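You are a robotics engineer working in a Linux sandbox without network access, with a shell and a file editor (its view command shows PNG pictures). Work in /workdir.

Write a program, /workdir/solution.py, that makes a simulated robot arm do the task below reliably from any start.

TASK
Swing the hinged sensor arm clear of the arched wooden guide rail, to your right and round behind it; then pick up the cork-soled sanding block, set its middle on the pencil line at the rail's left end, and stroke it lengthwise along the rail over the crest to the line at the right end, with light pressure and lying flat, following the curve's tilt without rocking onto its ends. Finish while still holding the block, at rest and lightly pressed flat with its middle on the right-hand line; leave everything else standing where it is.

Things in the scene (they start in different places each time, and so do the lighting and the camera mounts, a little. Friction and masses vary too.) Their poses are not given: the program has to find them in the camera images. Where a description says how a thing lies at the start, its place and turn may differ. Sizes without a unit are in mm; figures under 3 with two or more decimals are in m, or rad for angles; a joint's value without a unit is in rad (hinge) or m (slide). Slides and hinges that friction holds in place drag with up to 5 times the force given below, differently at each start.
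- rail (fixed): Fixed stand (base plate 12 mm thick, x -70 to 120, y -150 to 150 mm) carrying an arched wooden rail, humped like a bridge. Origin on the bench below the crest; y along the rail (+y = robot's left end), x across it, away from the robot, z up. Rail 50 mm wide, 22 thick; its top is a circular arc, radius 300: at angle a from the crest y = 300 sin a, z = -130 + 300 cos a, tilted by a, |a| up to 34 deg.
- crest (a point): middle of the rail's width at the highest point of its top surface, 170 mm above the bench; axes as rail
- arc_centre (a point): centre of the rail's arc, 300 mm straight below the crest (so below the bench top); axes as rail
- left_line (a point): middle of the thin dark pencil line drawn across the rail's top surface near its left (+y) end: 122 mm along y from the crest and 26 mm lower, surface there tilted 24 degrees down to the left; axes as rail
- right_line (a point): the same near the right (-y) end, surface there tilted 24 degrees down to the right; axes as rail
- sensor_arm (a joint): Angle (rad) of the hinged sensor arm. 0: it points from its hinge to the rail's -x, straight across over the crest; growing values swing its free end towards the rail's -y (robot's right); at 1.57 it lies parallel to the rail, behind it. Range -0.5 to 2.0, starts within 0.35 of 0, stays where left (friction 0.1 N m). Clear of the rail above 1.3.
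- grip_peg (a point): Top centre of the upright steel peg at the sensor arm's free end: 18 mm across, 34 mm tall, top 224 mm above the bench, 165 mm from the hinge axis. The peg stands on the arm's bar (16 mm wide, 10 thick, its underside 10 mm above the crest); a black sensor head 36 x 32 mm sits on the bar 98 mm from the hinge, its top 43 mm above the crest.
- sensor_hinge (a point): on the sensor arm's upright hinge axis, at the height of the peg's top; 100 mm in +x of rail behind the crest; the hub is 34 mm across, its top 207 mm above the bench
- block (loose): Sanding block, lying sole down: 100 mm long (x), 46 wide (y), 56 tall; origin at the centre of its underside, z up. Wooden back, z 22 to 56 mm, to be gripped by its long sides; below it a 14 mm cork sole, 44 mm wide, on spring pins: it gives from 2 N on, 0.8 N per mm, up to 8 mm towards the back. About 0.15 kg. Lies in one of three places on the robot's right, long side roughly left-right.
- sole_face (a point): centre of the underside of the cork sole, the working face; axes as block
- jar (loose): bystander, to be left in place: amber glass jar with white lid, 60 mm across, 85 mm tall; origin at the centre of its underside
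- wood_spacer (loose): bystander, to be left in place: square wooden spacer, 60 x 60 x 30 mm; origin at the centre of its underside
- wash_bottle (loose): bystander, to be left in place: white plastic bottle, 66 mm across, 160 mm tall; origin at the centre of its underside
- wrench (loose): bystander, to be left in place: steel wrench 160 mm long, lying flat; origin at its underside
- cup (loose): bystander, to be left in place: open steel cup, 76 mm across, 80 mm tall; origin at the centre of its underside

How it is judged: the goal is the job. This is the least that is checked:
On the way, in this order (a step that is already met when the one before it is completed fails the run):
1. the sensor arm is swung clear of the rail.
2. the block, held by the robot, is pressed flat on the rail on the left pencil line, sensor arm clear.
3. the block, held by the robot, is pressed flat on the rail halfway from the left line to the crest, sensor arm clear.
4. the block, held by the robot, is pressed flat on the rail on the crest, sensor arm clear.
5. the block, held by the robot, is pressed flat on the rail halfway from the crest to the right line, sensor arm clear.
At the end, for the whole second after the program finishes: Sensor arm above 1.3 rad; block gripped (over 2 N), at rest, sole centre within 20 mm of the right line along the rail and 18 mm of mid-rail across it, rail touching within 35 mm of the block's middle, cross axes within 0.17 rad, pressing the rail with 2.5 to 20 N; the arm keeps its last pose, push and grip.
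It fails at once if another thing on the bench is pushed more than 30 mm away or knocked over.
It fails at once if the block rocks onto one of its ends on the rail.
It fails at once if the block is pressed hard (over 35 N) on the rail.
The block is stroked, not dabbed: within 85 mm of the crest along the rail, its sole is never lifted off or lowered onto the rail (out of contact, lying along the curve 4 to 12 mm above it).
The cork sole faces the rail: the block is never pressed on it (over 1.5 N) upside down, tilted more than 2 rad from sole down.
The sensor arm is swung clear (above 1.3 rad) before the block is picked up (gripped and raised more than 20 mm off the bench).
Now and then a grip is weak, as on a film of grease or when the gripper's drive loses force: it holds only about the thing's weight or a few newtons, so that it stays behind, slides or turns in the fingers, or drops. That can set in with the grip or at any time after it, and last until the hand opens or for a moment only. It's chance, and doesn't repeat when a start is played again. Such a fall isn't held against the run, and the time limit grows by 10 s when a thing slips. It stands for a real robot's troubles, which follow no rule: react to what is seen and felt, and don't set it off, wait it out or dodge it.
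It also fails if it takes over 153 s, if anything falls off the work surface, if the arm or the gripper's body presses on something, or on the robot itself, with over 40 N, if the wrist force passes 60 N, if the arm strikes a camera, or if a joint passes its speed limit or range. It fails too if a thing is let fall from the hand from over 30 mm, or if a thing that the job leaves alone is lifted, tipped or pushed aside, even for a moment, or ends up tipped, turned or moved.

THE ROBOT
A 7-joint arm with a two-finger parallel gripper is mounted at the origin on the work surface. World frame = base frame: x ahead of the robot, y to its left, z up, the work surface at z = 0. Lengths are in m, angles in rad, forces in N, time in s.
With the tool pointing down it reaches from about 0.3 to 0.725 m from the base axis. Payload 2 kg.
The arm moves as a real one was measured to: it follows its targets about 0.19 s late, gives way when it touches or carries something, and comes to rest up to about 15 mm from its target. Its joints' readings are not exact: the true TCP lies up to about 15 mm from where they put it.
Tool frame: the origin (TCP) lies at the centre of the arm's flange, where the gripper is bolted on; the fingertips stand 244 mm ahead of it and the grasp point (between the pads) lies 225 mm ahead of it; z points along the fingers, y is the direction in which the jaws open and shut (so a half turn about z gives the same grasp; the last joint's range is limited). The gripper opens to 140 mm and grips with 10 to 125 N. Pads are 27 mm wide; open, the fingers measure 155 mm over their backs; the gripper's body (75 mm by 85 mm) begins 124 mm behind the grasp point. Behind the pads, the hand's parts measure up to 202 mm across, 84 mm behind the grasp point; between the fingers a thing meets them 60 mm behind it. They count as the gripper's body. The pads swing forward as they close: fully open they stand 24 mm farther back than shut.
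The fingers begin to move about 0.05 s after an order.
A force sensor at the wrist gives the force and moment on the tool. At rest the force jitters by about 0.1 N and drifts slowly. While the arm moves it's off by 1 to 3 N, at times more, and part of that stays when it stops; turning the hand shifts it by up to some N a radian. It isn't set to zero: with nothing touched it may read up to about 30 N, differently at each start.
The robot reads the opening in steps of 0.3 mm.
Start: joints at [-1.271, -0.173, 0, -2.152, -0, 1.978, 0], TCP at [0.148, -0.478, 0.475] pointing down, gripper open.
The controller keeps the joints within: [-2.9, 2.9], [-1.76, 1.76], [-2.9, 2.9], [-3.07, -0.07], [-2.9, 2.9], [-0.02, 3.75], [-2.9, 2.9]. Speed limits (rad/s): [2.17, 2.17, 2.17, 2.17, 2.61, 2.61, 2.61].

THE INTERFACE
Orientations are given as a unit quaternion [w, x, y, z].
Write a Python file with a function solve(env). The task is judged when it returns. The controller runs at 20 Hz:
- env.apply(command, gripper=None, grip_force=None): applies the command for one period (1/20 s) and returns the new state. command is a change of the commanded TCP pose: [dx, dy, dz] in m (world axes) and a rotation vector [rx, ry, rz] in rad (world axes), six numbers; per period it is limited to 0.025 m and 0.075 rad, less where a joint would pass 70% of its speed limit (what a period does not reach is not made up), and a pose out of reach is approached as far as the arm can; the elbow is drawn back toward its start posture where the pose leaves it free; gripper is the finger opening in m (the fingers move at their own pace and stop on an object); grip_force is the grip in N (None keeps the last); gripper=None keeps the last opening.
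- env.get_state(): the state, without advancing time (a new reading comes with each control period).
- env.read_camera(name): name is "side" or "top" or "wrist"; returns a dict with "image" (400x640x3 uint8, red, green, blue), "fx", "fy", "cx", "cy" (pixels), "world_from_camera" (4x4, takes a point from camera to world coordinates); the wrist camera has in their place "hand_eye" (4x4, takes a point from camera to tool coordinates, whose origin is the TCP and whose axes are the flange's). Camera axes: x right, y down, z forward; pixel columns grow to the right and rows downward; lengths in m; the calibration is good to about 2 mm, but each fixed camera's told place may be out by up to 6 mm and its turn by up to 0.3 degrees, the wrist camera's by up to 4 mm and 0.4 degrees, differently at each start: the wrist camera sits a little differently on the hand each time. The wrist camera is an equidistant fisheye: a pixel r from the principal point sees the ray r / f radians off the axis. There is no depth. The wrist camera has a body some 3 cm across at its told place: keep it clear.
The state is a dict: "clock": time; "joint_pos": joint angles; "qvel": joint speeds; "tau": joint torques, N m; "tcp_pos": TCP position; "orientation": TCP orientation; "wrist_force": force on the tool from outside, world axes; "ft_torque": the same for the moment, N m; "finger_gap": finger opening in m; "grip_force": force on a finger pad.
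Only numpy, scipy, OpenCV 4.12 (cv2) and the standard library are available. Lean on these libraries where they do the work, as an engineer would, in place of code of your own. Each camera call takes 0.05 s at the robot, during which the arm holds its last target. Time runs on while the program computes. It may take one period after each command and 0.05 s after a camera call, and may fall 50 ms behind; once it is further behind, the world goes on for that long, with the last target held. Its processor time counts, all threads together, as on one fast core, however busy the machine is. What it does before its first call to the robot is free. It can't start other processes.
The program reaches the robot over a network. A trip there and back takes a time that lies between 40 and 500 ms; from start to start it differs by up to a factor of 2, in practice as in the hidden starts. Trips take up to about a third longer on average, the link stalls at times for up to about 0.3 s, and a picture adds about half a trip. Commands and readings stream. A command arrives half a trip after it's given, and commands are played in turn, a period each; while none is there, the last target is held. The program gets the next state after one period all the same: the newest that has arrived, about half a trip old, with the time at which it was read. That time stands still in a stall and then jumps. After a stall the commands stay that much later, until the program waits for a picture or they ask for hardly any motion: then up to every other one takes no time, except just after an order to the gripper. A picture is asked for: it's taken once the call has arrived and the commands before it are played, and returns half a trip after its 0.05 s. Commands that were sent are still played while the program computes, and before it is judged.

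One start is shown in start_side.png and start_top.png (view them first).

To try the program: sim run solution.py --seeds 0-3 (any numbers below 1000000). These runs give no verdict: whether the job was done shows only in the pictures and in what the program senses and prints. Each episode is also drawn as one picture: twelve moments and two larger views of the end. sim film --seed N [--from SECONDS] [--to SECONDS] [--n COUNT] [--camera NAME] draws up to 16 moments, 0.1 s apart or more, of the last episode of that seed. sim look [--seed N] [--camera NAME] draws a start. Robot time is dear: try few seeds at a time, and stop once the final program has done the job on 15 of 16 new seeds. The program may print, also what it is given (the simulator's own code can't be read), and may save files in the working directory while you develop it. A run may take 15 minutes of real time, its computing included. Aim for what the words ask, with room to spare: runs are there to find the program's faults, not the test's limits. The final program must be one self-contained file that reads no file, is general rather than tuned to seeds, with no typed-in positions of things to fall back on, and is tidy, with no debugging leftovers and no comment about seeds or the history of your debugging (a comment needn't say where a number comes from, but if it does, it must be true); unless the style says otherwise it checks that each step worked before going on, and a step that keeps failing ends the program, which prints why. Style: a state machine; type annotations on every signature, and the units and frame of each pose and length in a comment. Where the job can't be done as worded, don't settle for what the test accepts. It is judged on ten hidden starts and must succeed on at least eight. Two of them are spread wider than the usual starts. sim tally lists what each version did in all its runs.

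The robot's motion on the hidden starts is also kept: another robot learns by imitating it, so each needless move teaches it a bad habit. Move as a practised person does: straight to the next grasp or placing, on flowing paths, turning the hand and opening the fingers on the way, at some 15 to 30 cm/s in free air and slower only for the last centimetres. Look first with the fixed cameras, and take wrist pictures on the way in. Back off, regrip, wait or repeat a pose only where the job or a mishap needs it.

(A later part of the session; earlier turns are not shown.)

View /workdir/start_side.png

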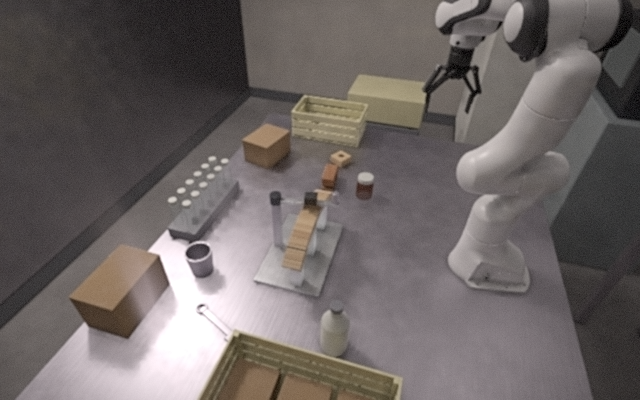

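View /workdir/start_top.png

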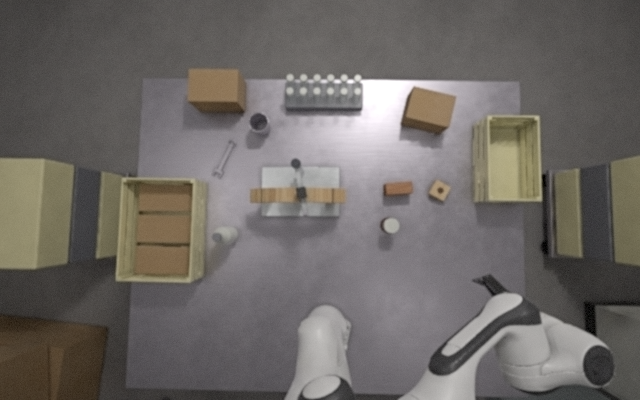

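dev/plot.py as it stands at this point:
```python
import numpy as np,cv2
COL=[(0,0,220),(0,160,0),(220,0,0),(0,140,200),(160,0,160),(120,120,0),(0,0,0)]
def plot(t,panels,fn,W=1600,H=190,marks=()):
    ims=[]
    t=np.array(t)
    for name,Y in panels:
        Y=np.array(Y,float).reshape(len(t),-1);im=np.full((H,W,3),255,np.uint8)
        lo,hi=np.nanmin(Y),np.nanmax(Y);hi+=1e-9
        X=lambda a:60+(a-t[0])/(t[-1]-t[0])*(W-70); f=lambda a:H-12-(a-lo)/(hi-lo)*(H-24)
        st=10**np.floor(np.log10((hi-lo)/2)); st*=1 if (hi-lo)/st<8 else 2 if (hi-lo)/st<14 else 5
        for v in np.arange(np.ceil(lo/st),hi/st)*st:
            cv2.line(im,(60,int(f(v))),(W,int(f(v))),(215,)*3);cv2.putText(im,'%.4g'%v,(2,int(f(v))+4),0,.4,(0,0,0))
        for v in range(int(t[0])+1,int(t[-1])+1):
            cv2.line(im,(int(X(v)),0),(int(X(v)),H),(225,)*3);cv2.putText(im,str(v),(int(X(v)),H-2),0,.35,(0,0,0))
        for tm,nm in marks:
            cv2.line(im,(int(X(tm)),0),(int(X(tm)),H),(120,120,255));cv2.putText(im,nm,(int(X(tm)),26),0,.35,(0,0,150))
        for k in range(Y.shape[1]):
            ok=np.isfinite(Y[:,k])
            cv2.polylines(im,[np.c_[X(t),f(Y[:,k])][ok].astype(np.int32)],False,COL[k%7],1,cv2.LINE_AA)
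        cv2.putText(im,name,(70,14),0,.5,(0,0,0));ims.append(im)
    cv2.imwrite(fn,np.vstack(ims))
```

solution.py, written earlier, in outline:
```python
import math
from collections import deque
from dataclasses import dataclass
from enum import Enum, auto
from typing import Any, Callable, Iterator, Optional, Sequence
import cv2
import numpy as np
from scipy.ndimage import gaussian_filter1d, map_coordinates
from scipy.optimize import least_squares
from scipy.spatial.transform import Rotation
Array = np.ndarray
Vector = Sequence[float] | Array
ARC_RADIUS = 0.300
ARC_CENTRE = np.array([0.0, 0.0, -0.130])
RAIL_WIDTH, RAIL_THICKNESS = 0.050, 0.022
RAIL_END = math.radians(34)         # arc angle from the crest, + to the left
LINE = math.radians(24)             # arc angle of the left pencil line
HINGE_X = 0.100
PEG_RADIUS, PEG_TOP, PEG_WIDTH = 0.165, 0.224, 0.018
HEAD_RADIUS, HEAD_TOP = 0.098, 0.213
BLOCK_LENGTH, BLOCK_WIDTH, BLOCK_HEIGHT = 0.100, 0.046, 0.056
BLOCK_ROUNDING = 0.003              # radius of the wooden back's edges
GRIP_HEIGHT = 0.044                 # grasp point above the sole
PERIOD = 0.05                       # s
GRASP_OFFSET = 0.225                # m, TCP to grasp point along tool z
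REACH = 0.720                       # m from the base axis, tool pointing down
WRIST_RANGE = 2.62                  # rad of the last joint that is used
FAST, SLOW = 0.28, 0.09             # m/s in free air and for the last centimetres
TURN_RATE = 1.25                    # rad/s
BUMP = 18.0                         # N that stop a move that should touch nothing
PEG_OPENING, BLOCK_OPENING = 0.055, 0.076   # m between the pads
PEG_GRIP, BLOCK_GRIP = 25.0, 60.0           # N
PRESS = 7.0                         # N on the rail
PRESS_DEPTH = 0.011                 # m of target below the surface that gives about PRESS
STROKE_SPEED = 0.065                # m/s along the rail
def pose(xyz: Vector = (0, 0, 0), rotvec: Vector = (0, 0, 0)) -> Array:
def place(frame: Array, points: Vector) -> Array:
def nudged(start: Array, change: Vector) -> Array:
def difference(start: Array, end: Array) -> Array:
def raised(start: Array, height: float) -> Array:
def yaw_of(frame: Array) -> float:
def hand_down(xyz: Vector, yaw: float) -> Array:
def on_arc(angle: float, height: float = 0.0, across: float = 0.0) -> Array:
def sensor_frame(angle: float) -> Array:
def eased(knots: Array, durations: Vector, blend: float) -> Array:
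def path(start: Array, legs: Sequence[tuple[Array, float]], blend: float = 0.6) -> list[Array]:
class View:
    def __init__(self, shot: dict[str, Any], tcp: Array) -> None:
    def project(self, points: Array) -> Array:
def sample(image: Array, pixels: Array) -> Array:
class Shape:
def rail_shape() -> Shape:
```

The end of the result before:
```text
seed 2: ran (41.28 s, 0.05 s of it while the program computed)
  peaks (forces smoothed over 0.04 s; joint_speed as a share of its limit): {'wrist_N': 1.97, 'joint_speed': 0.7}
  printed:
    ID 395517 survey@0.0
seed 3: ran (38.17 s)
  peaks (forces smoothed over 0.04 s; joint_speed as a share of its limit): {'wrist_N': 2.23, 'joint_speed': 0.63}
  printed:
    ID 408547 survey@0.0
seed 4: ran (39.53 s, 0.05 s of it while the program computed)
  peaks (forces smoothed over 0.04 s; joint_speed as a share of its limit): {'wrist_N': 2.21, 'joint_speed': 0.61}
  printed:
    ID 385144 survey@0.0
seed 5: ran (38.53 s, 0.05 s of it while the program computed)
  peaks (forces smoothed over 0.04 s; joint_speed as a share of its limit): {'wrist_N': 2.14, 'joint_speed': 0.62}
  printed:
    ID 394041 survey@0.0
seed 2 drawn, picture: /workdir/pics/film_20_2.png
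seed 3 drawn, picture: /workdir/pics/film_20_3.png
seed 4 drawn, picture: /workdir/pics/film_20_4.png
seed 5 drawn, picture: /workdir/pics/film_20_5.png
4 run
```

```bash
cd /workdir/dev; cat > cal.py <<'E'
import sys,pickle
sys.path.insert(0,'/workdir');from solution import *
np.set_printoptions(precision=4,suppress=True,linewidth=170)
DH=[(0,.333,0),(0,0,-np.pi/2),(0,.316,np.pi/2),(.0825,0,np.pi/2),(-.0825,.384,-np.pi/2),(0,0,np.pi/2),(.088,0,np.pi/2)]
def frames(q):
    T=np.eye(4);out=[]
    for (a,d,al),t in zip(DH,q):
        ca,sa,c,s=np.cos(al),np.sin(al),np.cos(t),np.sin(t)
        T=T@np.array([[c,-s,0,a],[s*ca,c*ca,-sa,-d*sa],[s*sa,c*sa,ca,d*ca],[0,0,0,1]]);out.append(T)
    return out
def tcp(s): return pose(s['tcp_pos'],Rotation.from_quat(s['orientation'],scalar_first=True).as_rotvec())
s=pickle.load(open('data/s0.pkl','rb'))['s']
FL=np.linalg.inv(frames(s['joint_pos'])[-1])@tcp(s)
fk=lambda q:frames(q)[-1]@FL
def obs(v,shape,T):
    p,o=outline(v,shape,T)
    f=[search(v,v.warmth,place(T,p),o@T[:3,:3].T,2,1)]
    if len(shape.marks): f.append(search(v,v.red,place(T,shape.marks),T[:3,1],3,2))
    f,n,c=(np.concatenate(x) for x in zip(*f));p=np.r_[p,shape.marks]
    return p[c],f[c],n[c]
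if __name__=='__main__':
    print(FL)
    D=[]
    for sd in (2,3,4,5):
        d=pickle.load(open(f'data/cal{sd}.pkl','rb'));R=d['rail'];B=d['shots'][-1]['block'];O=[]
        for k,x in enumerate(d['shots']):
            v=View(x['shot'],tcp(x['s']));q=x['s']['joint_pos']
            if k==5: print('fk',difference(fk(q),tcp(x['s'])))
            for which,shape,T0 in ((0,RAIL,R),(1,BLOCK,B)):
                if which==1 and 0<k<13 or which==0 and k>=13: continue
                T,sh=fit(v,shape,slid_onto_wood(v,shape,T0,.036),(.02,.02,.01,.012,.012,.03))
                if sd==2: print(sd,k,which,difference(T0,T),round(sh,2))
                if sh>.5: O.append((v,x['shot'],q,which,*obs(v,shape,T)))
        D.append((R,B,O))
    def res(x,D):
        out=[x[:7]/.02]
        for i,(R,B,O) in enumerate(D):
            y=x[7+24*i:31+24*i]
            Ts=[nudged(R,np.r_[y[0:2],0,0,0,y[2]]),nudged(B,np.r_[y[3:5],0,0,0,y[5]])]
            out+=[y[6:12]/np.repeat([.002,.003],3),y[12:18]/np.repeat([.003,.003],3),y[18:24]/np.repeat([.003,.003],3)]
            for v,shot,q,w,p,f,n in O:
                if v.fisheye: v.pose=fk(q+x[:7])@shot['hand_eye']@pose(y[6:9],y[9:12])
                else:
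                    o=12 if shot['fx']<330 else 18; v.pose=shot['world_from_camera']@pose(y[o:o+3],y[o+3:o+6])
                out.append(np.sum((v.project(place(Ts[w],p))-f)*n,1))
        return np.concatenate(out)
    for DD in [[x] for x in D]+[D]:
        r=least_squares(res,np.zeros(7+24*len(DD)),args=(DD,),loss='soft_l1',x_scale=.01,max_nfev=25)
        print('dq',r.x[:7],'med',np.median(abs(r.fun)),np.percentile(abs(r.fun),90))
    print(r.x[7:].reshape(-1,24))
E
time python3 cal.py
```

```text
[[ 1.     0.    -0.    -0.   ]
 [-0.     1.    -0.    -0.   ]
 [ 0.     0.     1.     0.107]
 [ 0.     0.     0.     1.   ]]
2 0 0 [ 0.0013 -0.0002 -0.0004 -0.0018 -0.0089 -0.0003] 0.95
2 0 1 [ 0.0022 -0.0041 -0.0172 -0.0249 -0.0214  0.0083] 1.0
2 1 0 [ 0.003  -0.0023 -0.0069 -0.0109  0.009  -0.0102] 0.77
2 2 0 [ 0.0006 -0.0108 -0.0066  0.0016 -0.0008 -0.0124] 0.94
2 3 0 [ 0.0026 -0.0147 -0.0018 -0.0159 -0.0063 -0.0099] 0.95
2 4 0 [ 0.0062 -0.0117  0.0016 -0.0093 -0.0149 -0.0088] 0.94
fk [-0. -0.  0.  0.  0. -0.]
2 5 0 [ 0.0094 -0.0088  0.0034 -0.003  -0.0278 -0.0077] 0.88
2 6 0 [ 0.0067 -0.007   0.0039  0.0043 -0.0095 -0.0163] 0.53
2 7 0 [ 0.0078 -0.0089  0.0048 -0.0034 -0.0246 -0.0073] 0.77
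2 8 0 [ 0.0104 -0.0062  0.0026 -0.001  -0.0235 -0.0037] 0.92
2 9 0 [ 0.0093 -0.0067  0.0005 -0.0058 -0.0169 -0.0092] 0.94
2 10 0 [ 0.0038 -0.0079 -0.0011 -0.0073 -0.0002 -0.009 ] 0.88
2 11 0 [ 0.0112 -0.009   0.0008 -0.0132 -0.0284 -0.0163] 0.87
2 12 0 [ 0.0011 -0.0133 -0.0009 -0.0118 -0.0033 -0.0101] 0.94
2 13 1 [-0.0053 -0.018  -0.0067 -0.0041 -0.0041 -0.0038] 1.0
2 14 1 [-0.0057 -0.0154 -0.0053 -0.012  -0.0137 -0.0008] 1.0
fk [-0.  0. -0.  0.  0. -0.]
fk [-0.  0.  0.  0.  0. -0.]
fk [-0.  0.  0.  0.  0. -0.]
dq [ 0.0138  0.0004 -0.0068  0.0003  0.0139 -0.0049 -0.0091] med 0.32792891736066376 0.9432611276612934
dq [ 0.0002 -0.0074  0.0046 -0.011   0.0182 -0.008  -0.0091] med 0.22195419617637896 0.7564173656957189
dq [ 0.0148 -0.0004 -0.0029 -0.0047  0.0163 -0.0091 -0.0017] med 0.3121135502413922 0.799529843626432
dq [ 0.0058 -0.0016 -0.0011 -0.0056  0.0165 -0.0101 -0.0096] med 0.2992632285704798 0.8304732894218462
dq [ 0.0063 -0.0025  0.0006 -0.0055  0.0167 -0.0094 -0.0067] med 0.2920144554287498 0.8785768643327141
[[-0.0056  0.0003  0.0022 -0.0074  0.0009  0.0104  0.0005 -0.0033 -0.0015 -0.0025 -0.0033 -0.0037  0.0004  0.0006 -0.     -0.0048 -0.0009  0.0009  0.008  -0.0014
   0.0005  0.0006  0.0009 -0.0011]
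 [-0.0001  0.0048 -0.0009 -0.0022  0.0072 -0.1067  0.0009  0.0005  0.0013  0.0026  0.0013  0.0012 -0.0007 -0.0007 -0.0004 -0.0008 -0.004   0.0018  0.0005  0.0008
   0.0004 -0.0016 -0.     -0.0004]
 [ 0.0049  0.001   0.0053  0.0045 -0.0001 -0.0336  0.0014  0.0014 -0.0033  0.0002 -0.0012  0.0035 -0.0001 -0.0034 -0.0071  0.0011 -0.0006 -0.0009 -0.0019 -0.0245
   0.0272 -0.0273 -0.0022  0.0063]
 [ 0.0005  0.0017  0.0074  0.0024 -0.     -0.0581  0.0007  0.0034 -0.0013 -0.0001 -0.0023 -0.0045 -0.0006 -0.0008 -0.005   0.0003 -0.0003 -0.0039 -0.0002  0.0004
  -0.002  -0.0003  0.0006  0.0006]]

real	1m22.356s
user	1m57.242s
sys	0m1.414s
```

```bash
cd /workdir/dev; cat > cal2.py <<'E'
from cal import *
from plot import plot
DQ=np.array([0.0063,-0.0025,0.0006,-0.0055,0.0167,-0.0094,-0.0067])
d=pickle.load(open('data/p1_532.pkl','rb'));L=d['log']
F=np.array([s['wrist_force'] for C,s in L]);k=np.argmax(F[:,2]-F[340,2]>4)
print('tip at contact',place(fk(L[k+8][1]['joint_pos']+DQ),[0,0,.244]),place(tcp(L[k+8][1]),[0,0,.244]))
for sd in (0,1):
    d=pickle.load(open(f'old/run{sd}.pkl','rb'));S=d['shots']
    V=[View(x['shot'],fk(x['s']['joint_pos']+DQ)) for x in S]
    R0=S[1]['rail']
    R,sh=fit(V[1],RAIL,slid_onto_wood(V[1],RAIL,R0,.036),(.02,.02,.01,.012,.012,.03));print('rail1',difference(R0,R),sh)
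    R,sh=fit(V[1],RAIL,slid_onto_wood(V[1],RAIL,R0,.036),(.02,.02,.004,0,0,.03));print('rail1',difference(R0,R),sh)
    B,sh=fit(V[2],BLOCK,slid_onto_wood(V[2],BLOCK,S[2]['block'],.036),(.02,.02,.01,0,0,.1));print('blk z',B[2,3])
    R2,sh=fit(V[3],RAIL,R,(.01,.01,.003,0,0,.005),(8,4,2));print('rail2',difference(R,R2),sh)
    l=[l for l in d['log'] if l['state']=='carry'][0];H=fk(l['s']['joint_pos']+DQ)@pose((0,0,.225));print('grip z',H[2,3])
    IH=pose((0,0,H[2,3]),(np.pi,0,0))
    for l in [l for l in d['log'] if l['state'] in('stroke','finish')][::12]:
        b=np.linalg.inv(R2)@fk(l['s']['joint_pos']+DQ)@pose((0,0,.225))@IH;x,y,z=b[:3,3]-ARC_CENTRE;a=np.arctan2(y,z)
        f=-l['force']@l['hand'][:3,2]
        print('  a %.2f h %.1f F %.1f surf %.1f x %.1f tilt %.3f'%(a,1e3*(np.hypot(y,z)-.3),f,1e3*(np.hypot(y,z)-.3)+(f-2)/.8,1e3*x,np.arctan2(b[1,2],b[2,2])-a))
def jac(q):
    Fs=frames(q);p=(Fs[-1]@FL@pose((0,0,.225)))[:3,3]
    return np.array([np.r_[np.cross(T[:3,2],p-T[:3,3]),T[:3,2]] for T in Fs]).T
# tracking regression: delay found per stretch between pictures
W=np.array([1,1,1,.25,.25,.25])
segs=[]
for f in ['data/cal2','data/cal3','data/cal4','data/cal5','old/run0','old/run1']:
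    L=pickle.load(open(f+'.pkl','rb'))['log'];t=np.array([l['s']['clock'] for l in L])
    cut=[0]+list(np.where(np.diff(t)>.2)[0]+1)+[len(t)]
    for a,b in zip(cut,cut[1:]):
        if b-a>35: segs.append((f,L[a:b]))
rows=[]
for f,L in segs:
    t=np.array([l['s']['clock'] for l in L]);tk=np.median(t-.05*np.arange(len(t)))+.05*np.arange(len(t))
    C=np.array([difference(L[0]['target'],l['target']) for l in L]);M=np.array([difference(L[0]['target'],l['hand']) for l in L])
    def err(D): return np.array([np.interp(t-D,tk,c) for c in C.T]).T-M
    Ds=np.arange(.2,1.1,.01);D=Ds[np.argmin([np.sum((err(D)[22:]*W)**2) for D in Ds])]
    E=np.array([difference(l['hand'],nudged(L[0]['target'],c)) for l,c in zip(L,err(D)+M)])
    for l,e in list(zip(L,E))[18:]:
        if l['state'] in ('swing','grip_peg','reach_block'): continue
        J=jac(l['s']['joint_pos']);qd=l['s']['qvel']
        rows.append((np.c_[J*qd,J*np.tanh(qd/.03),J]*W[:,None],e*W,l['state']))
A=np.concatenate([r[0] for r in rows]);y=np.concatenate([r[1] for r in rows])
x=least_squares(lambda x:np.r_[A@x-y,x*.03],np.zeros(21),loss='soft_l1',f_scale=.002).x;print(x.reshape(3,7),y.std(),(A@x-y).std())
st=[r for r in rows if r[2] in('stroke','finish','set_down')]
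Y=np.array([r[1] for r in st])*1e3;P=np.array([r[0]@x for r in st])*1e3
plot(np.arange(len(Y))*.05,[(str(i),np.c_[Y[:,i],P[:,i]]) for i in range(6)],'pl.png')
E
python3 cal2.py
```

View /workdir/dev/pl.png

```text
tip at contact [0.3532 0.0046 0.0003] [0.3593 0.0006 0.0019]
rail1 [-0.0082  0.0008  0.0002  0.0112  0.0019  0.0047] 0.8870967741935484
rail1 [-0.0078 -0.0003  0.0003  0.      0.      0.0047] 0.8790322580645161
blk z -0.005529894223716652
rail2 [ 0.0028 -0.0024  0.0015  0.      0.     -0.0001] 0.6209677419354839
grip z 0.03938411417668042
  a 0.40 h -1.3 F 4.7 surf 2.0 x 1.6 tilt 0.037
  a 0.40 h -2.1 F 5.3 surf 2.0 x 3.1 tilt 0.030
  a 0.39 h -2.4 F 5.9 surf 2.5 x 7.9 tilt -0.011
  a 0.25 h -2.7 F 4.6 surf 0.5 x 10.9 tilt 0.001
  a 0.11 h -3.5 F 5.4 surf 0.8 x 7.4 tilt 0.006
  a -0.01 h -4.2 F 3.8 surf -1.9 x 3.9 tilt 0.004
  a -0.14 h -4.7 F 4.7 surf -1.3 x 1.0 tilt -0.004
  a -0.27 h -3.8 F 2.6 surf -3.0 x -0.3 tilt -0.016
  a -0.39 h -5.9 F 4.4 surf -2.9 x 2.0 tilt -0.010
  a -0.41 h -6.6 F 5.8 surf -1.9 x 1.9 tilt -0.012
  a -0.41 h -7.1 F 5.8 surf -2.3 x 1.9 tilt -0.017
rail1 [ 0.0009 -0.0053  0.0006  0.0002  0.001   0.0035] 0.9435483870967742
rail1 [ 0.0011 -0.0054  0.0005  0.      0.      0.0036] 0.9435483870967742
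blk z -0.004407534310852224
rail2 [ 0.0012 -0.005   0.001   0.      0.     -0.001 ] 0.5887096774193549
grip z 0.04018830476378507
  a 0.41 h -1.5 F 5.3 surf 2.6 x -0.0 tilt 0.034
  a 0.41 h -2.2 F 5.8 surf 2.5 x 1.0 tilt 0.028
  a 0.40 h -2.5 F 6.0 surf 2.5 x 5.8 tilt -0.012
  a 0.26 h -2.7 F 3.7 surf -0.6 x 12.0 tilt -0.006
  a 0.13 h -3.3 F 4.6 surf -0.1 x 8.7 tilt -0.001
  a 0.00 h -3.7 F 4.8 surf -0.3 x 4.5 tilt -0.001
  a -0.13 h -4.1 F 3.4 surf -2.3 x 1.5 tilt -0.008
  a -0.26 h -4.0 F 3.3 surf -2.4 x 1.8 tilt -0.002
  a -0.39 h -4.9 F 5.2 surf -1.0 x -1.7 tilt 0.001
  a -0.41 h -6.1 F 4.8 surf -2.6 x -0.7 tilt -0.010
  a -0.41 h -6.6 F 5.2 surf -2.6 x 0.0 tilt -0.021
[[-0.0283  0.0172 -0.0455  0.0242 -0.0438  0.002  -0.022 ]
 [ 0.0014  0.0039  0.004   0.0037  0.0164  0.0088  0.0162]
 [-0.0006 -0.0092 -0.0001 -0.0063  0.0024 -0.0046  0.0008]] 0.011914628959710833 0.011254518516288689
```

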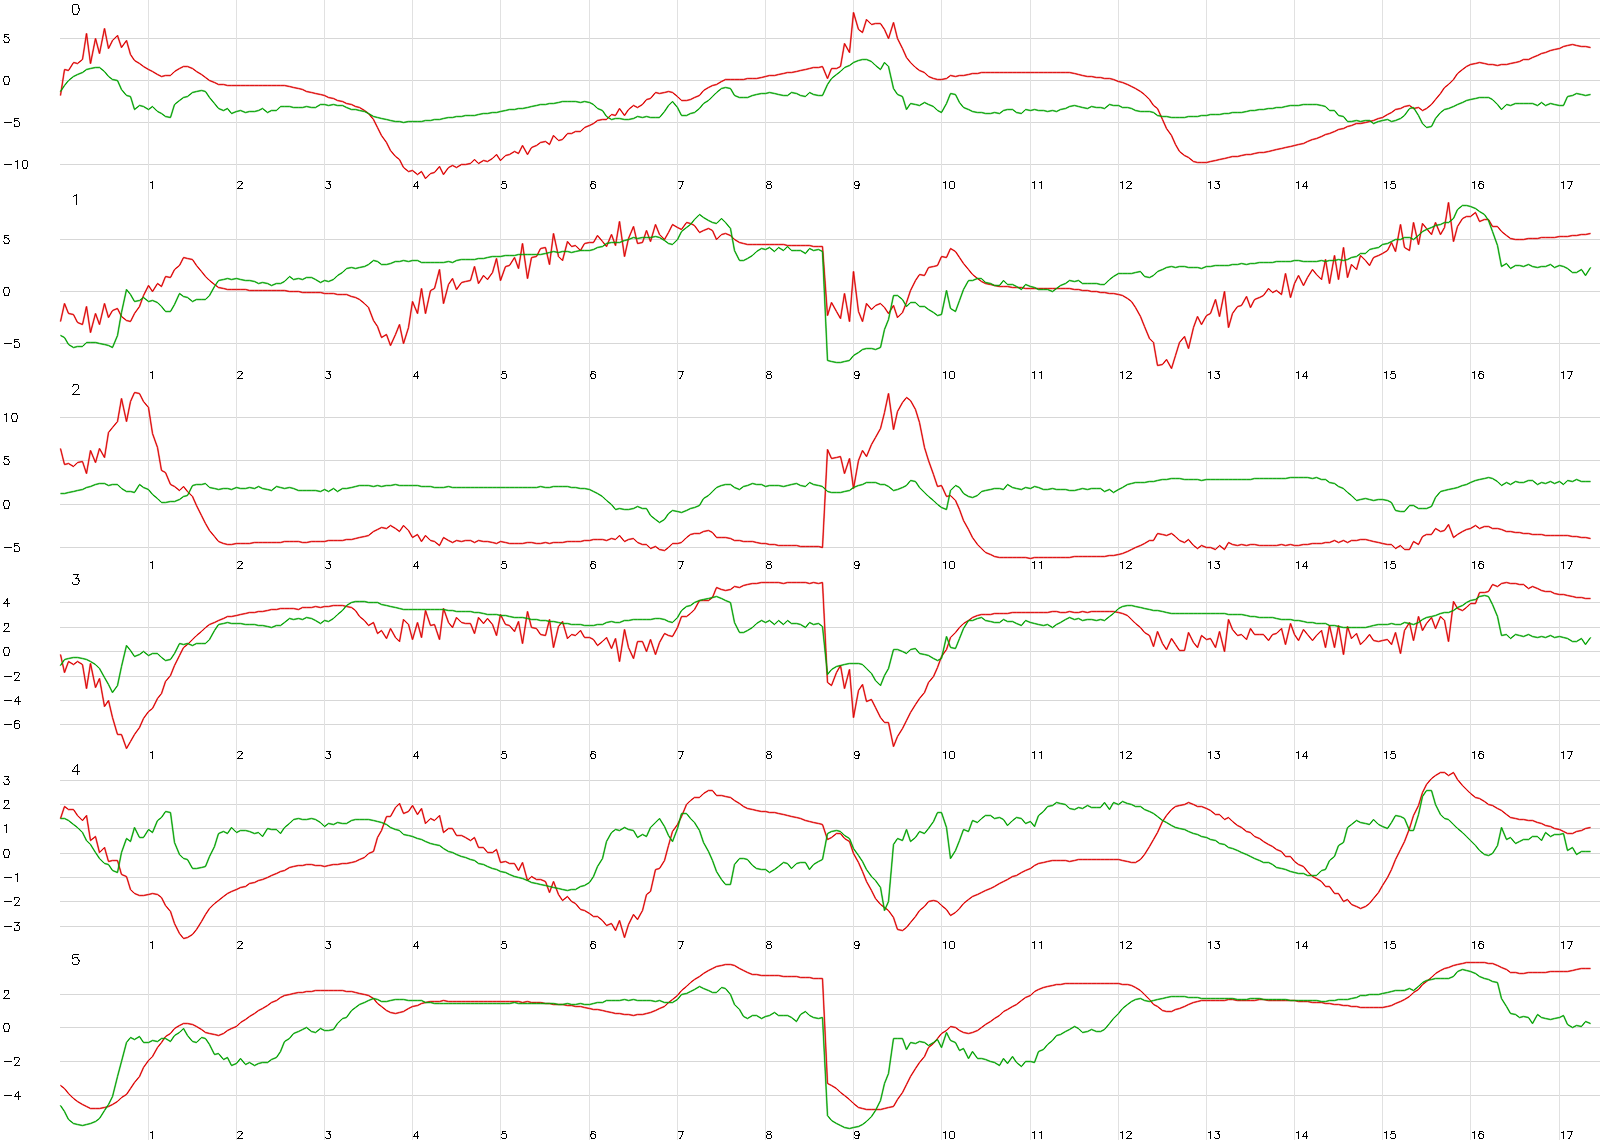

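```bash
cd /workdir/dev; cat > ih.py <<'E'
from cal import *
import solution as S
DQ=np.array([0.0063,-0.0025,0.0006,-0.0055,0.0167,-0.0094,-0.0067])
def back(r,z0=.022):
    bounds=np.array([[-.05,-.023,z0],[.05,.023,.056]]);axes=np.eye(3);rows=[]
    for i,j,k in((0,1,2),(1,2,0),(2,0,1)):
        for al in np.arange(bounds[0,i]+.006,bounds[1,i]-.005,.003):
            for ej,ek in((0,0),(0,1),(1,0),(1,1)):
                p=al*axes[i]+bounds[ej,j]*axes[j]+bounds[ek,k]*axes[k];f=(2*ej-1)*axes[j],(2*ek-1)*axes[k]
                rows.append((p-r*sum(f),axes[i],*f))
    t=np.array(rows);return Shape(t[:,0],t[:,1],t[:,2:],np.full(len(t),r),np.zeros((0,3)))
ims=[]
for sd in (0,1):
    d=pickle.load(open(f'old/run{sd}.pkl','rb'));row=[]
    for k in (2,3,4):
        x=d['shots'][k];T=fk(x['s']['joint_pos']+DQ);v=View(x['shot'],T);H=T@pose((0,0,.225))
        r,g,b=cv2.split(cv2.GaussianBlur(x['shot']['image'].astype(np.float32),(0,0),1.0))
        red=400*(r-g)/(r+g+b+20);w=v.warmth
        G=H@pose((0,0,.04),(np.pi,0,0))
        if k==2: G=slid_onto_wood(v,BLOCK,x['block'],.03)
        for nm,img in(('warm',w),('red',red)):
            for rr in(.003,.005):
                v.warmth=img;sh=back(rr);B,q=fit(v,sh,G,(.01,.005,.01,0,.1,.02),(10,4,2));print(sd,k,nm,rr,difference(np.eye(4),np.linalg.inv(G)@B),round(q,2))
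        im=cv2.cvtColor(np.clip(red*3+30,0,255).astype(np.uint8),cv2.COLOR_GRAY2BGR)
        im=cv2.resize(im,None,fx=4,fy=4,interpolation=cv2.INTER_CUBIC)
        for u in v.project(place(B,outline(v,sh,B)[0])): cv2.circle(im,tuple(((u+.5)*4).astype(int)),1,(0,0,255),-1)
        row.append(im[500:1340,940:1500])
    ims.append(np.hstack(row))
cv2.imwrite('t.png',np.vstack(ims))
E
python3 ih.py
```

View /workdir/dev/t.png

```text
0 2 warm 0.003 [ 0.0021 -0.0002 -0.005  -0.     -0.0428 -0.0014] 1.0
0 2 warm 0.005 [ 0.0017 -0.0002 -0.0022 -0.     -0.0145 -0.0004] 1.0
0 2 red 0.003 [-0.0004 -0.0004 -0.0058  0.      0.0078  0.0013] 1.0
0 2 red 0.005 [-0.0008 -0.0005 -0.0033  0.      0.0283  0.0005] 1.0
0 3 warm 0.003 [-0.0036 -0.0005 -0.0033 -0.     -0.0111  0.0022] 0.82
0 3 warm 0.005 [-0.0038 -0.0004 -0.001  -0.     -0.0209 -0.0006] 0.82
0 3 red 0.003 [-0.0033 -0.0002 -0.0039 -0.     -0.0152  0.0005] 0.85
0 3 red 0.005 [-0.0034 -0.0002 -0.0017 -0.     -0.0258 -0.0022] 0.84
0 4 warm 0.003 [-0.0023 -0.0008 -0.0047 -0.     -0.0329 -0.0145] 0.65
0 4 warm 0.005 [-0.0024 -0.0007 -0.0025 -0.     -0.0399 -0.0147] 0.65
0 4 red 0.003 [-0.0019 -0.0003 -0.0057  0.     -0.0351 -0.0045] 0.85
0 4 red 0.005 [-0.0017 -0.0003 -0.0036 -0.     -0.051  -0.0069] 0.8
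1 2 warm 0.003 [ 0.0019 -0.0007 -0.0036  0.     -0.041   0.0015] 1.0
1 2 warm 0.005 [ 0.0015 -0.0007 -0.0011 -0.     -0.0184  0.0028] 1.0
1 2 red 0.003 [-0.0001 -0.001  -0.0029 -0.      0.007   0.0027] 1.0
1 2 red 0.005 [-0.0002 -0.001  -0.0007 -0.      0.0177  0.0032] 1.0
1 3 warm 0.003 [-0.0006 -0.0041 -0.0038  0.     -0.0381  0.0003] 0.77
1 3 warm 0.005 [-0.0017 -0.0039 -0.001  -0.     -0.0232 -0.0043] 0.73
1 3 red 0.003 [-0.0006 -0.004  -0.0038 -0.     -0.0376  0.0005] 0.78
1 3 red 0.005 [-0.0009 -0.0039 -0.0016 -0.     -0.0367 -0.0027] 0.77
1 4 warm 0.003 [-0.0012 -0.0041 -0.004  -0.     -0.0257 -0.0081] 0.63
1 4 warm 0.005 [-0.0015 -0.004  -0.0017  0.     -0.0339 -0.0054] 0.57
1 4 red 0.003 [-0.0003 -0.0039 -0.0056 -0.     -0.0352 -0.0054] 0.79
1 4 red 0.005 [-0.0007 -0.0039 -0.0037 -0.     -0.0307 -0.0057] 0.79
```

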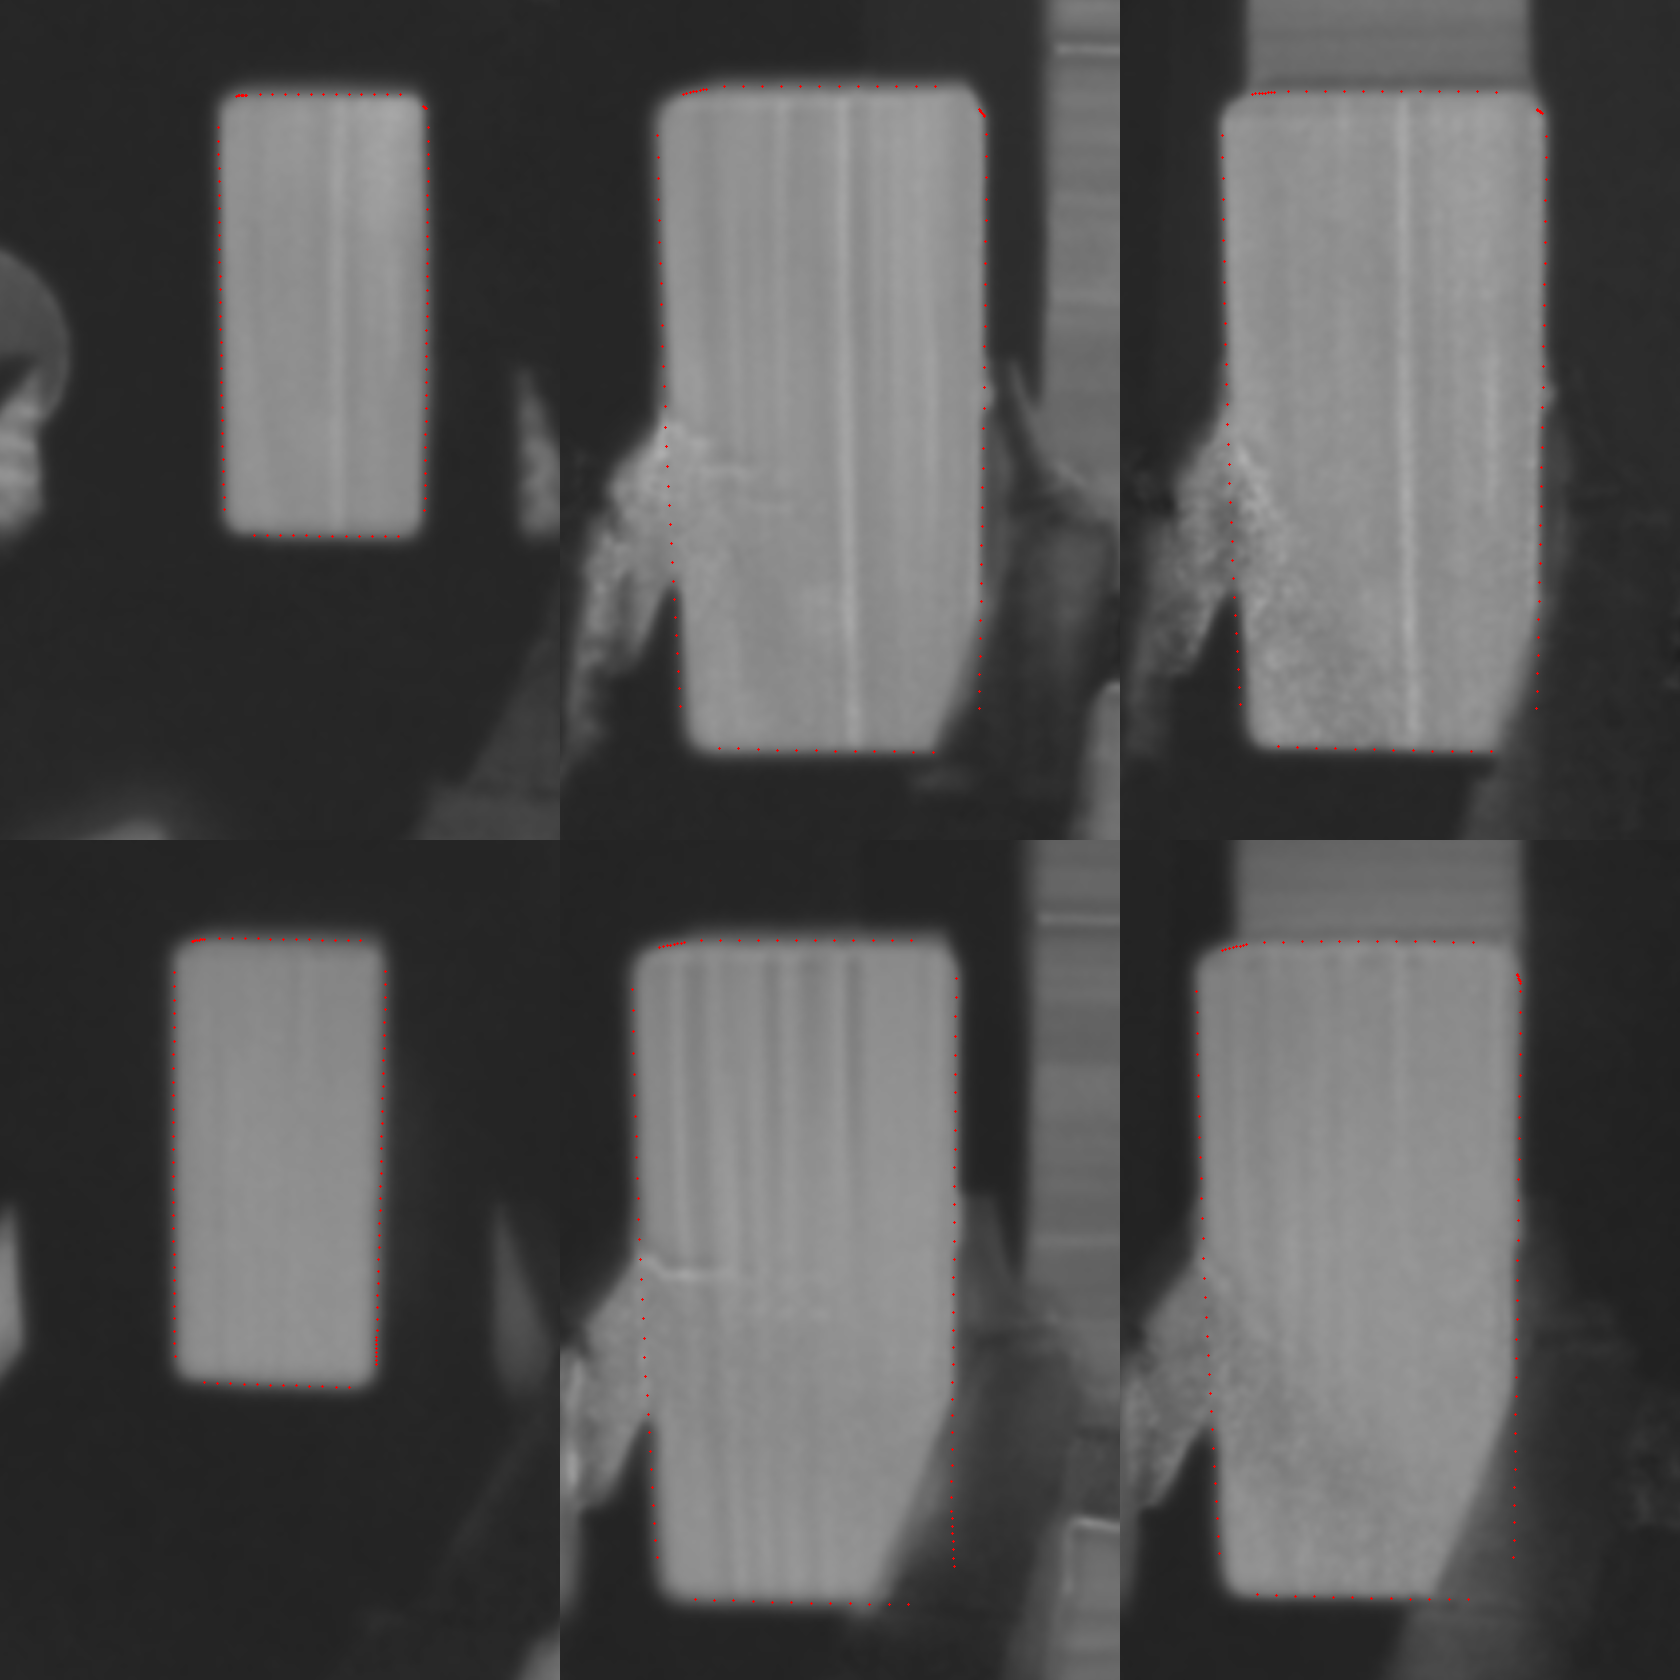

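```bash
cd /workdir/dev; cat > lv.py <<'E'
from cal import *
ims=[]
for i in range(12):
    d=pickle.load(open(f'data/s{i}.pkl','rb'));v=View(d['top'],None)
    r,g,b=cv2.split(cv2.GaussianBlur(d['top']['image'].astype(np.float32),(0,0),1.0));red=(r-g)/(r+g+b+20)
    R,_=find_bar(v,(.05,.33),.15,np.arange(-.6,.61,.06),.007);B,_=find_bar(v,(.105,.048),.04,np.arange(0,np.pi,.175),.006)
    print(i,'blk',sample(red,v.project(place(B,[[x,0,.056] for x in(-.03,0,.03)]))).mean().round(3),'rail',sample(red,v.project(place(R,[on_arc(a)[:3,3] for a in(-.3,-.2,.2,.3)]))).mean().round(3),'bench',np.median(red[150:260,200:450]).round(3))
    ims.append(np.clip(red*1300+30,0,255).astype(np.uint8)[60:300,140:560])
cv2.imwrite('t.png',np.vstack([np.hstack(ims[i:i+4]) for i in(0,4,8)]))
E
python3 lv.py
```

View /workdir/dev/t.png

```text
0 blk 0.111 rail 0.074 bench 0.001
1 blk 0.111 rail 0.064 bench -0.005
2 blk 0.105 rail 0.065 bench 0.002
3 blk 0.096 rail 0.061 bench 0.009
4 blk 0.098 rail 0.071 bench 0.009
5 blk 0.099 rail 0.051 bench 0.008
6 blk 0.081 rail 0.064 bench 0.011
7 blk 0.101 rail 0.073 bench -0.0
8 blk 0.094 rail 0.069 bench -0.003
9 blk 0.092 rail 0.075 bench -0.002
10 blk 0.102 rail 0.065 bench -0.0
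11 blk 0.114 rail 0.075 bench 0.001
```

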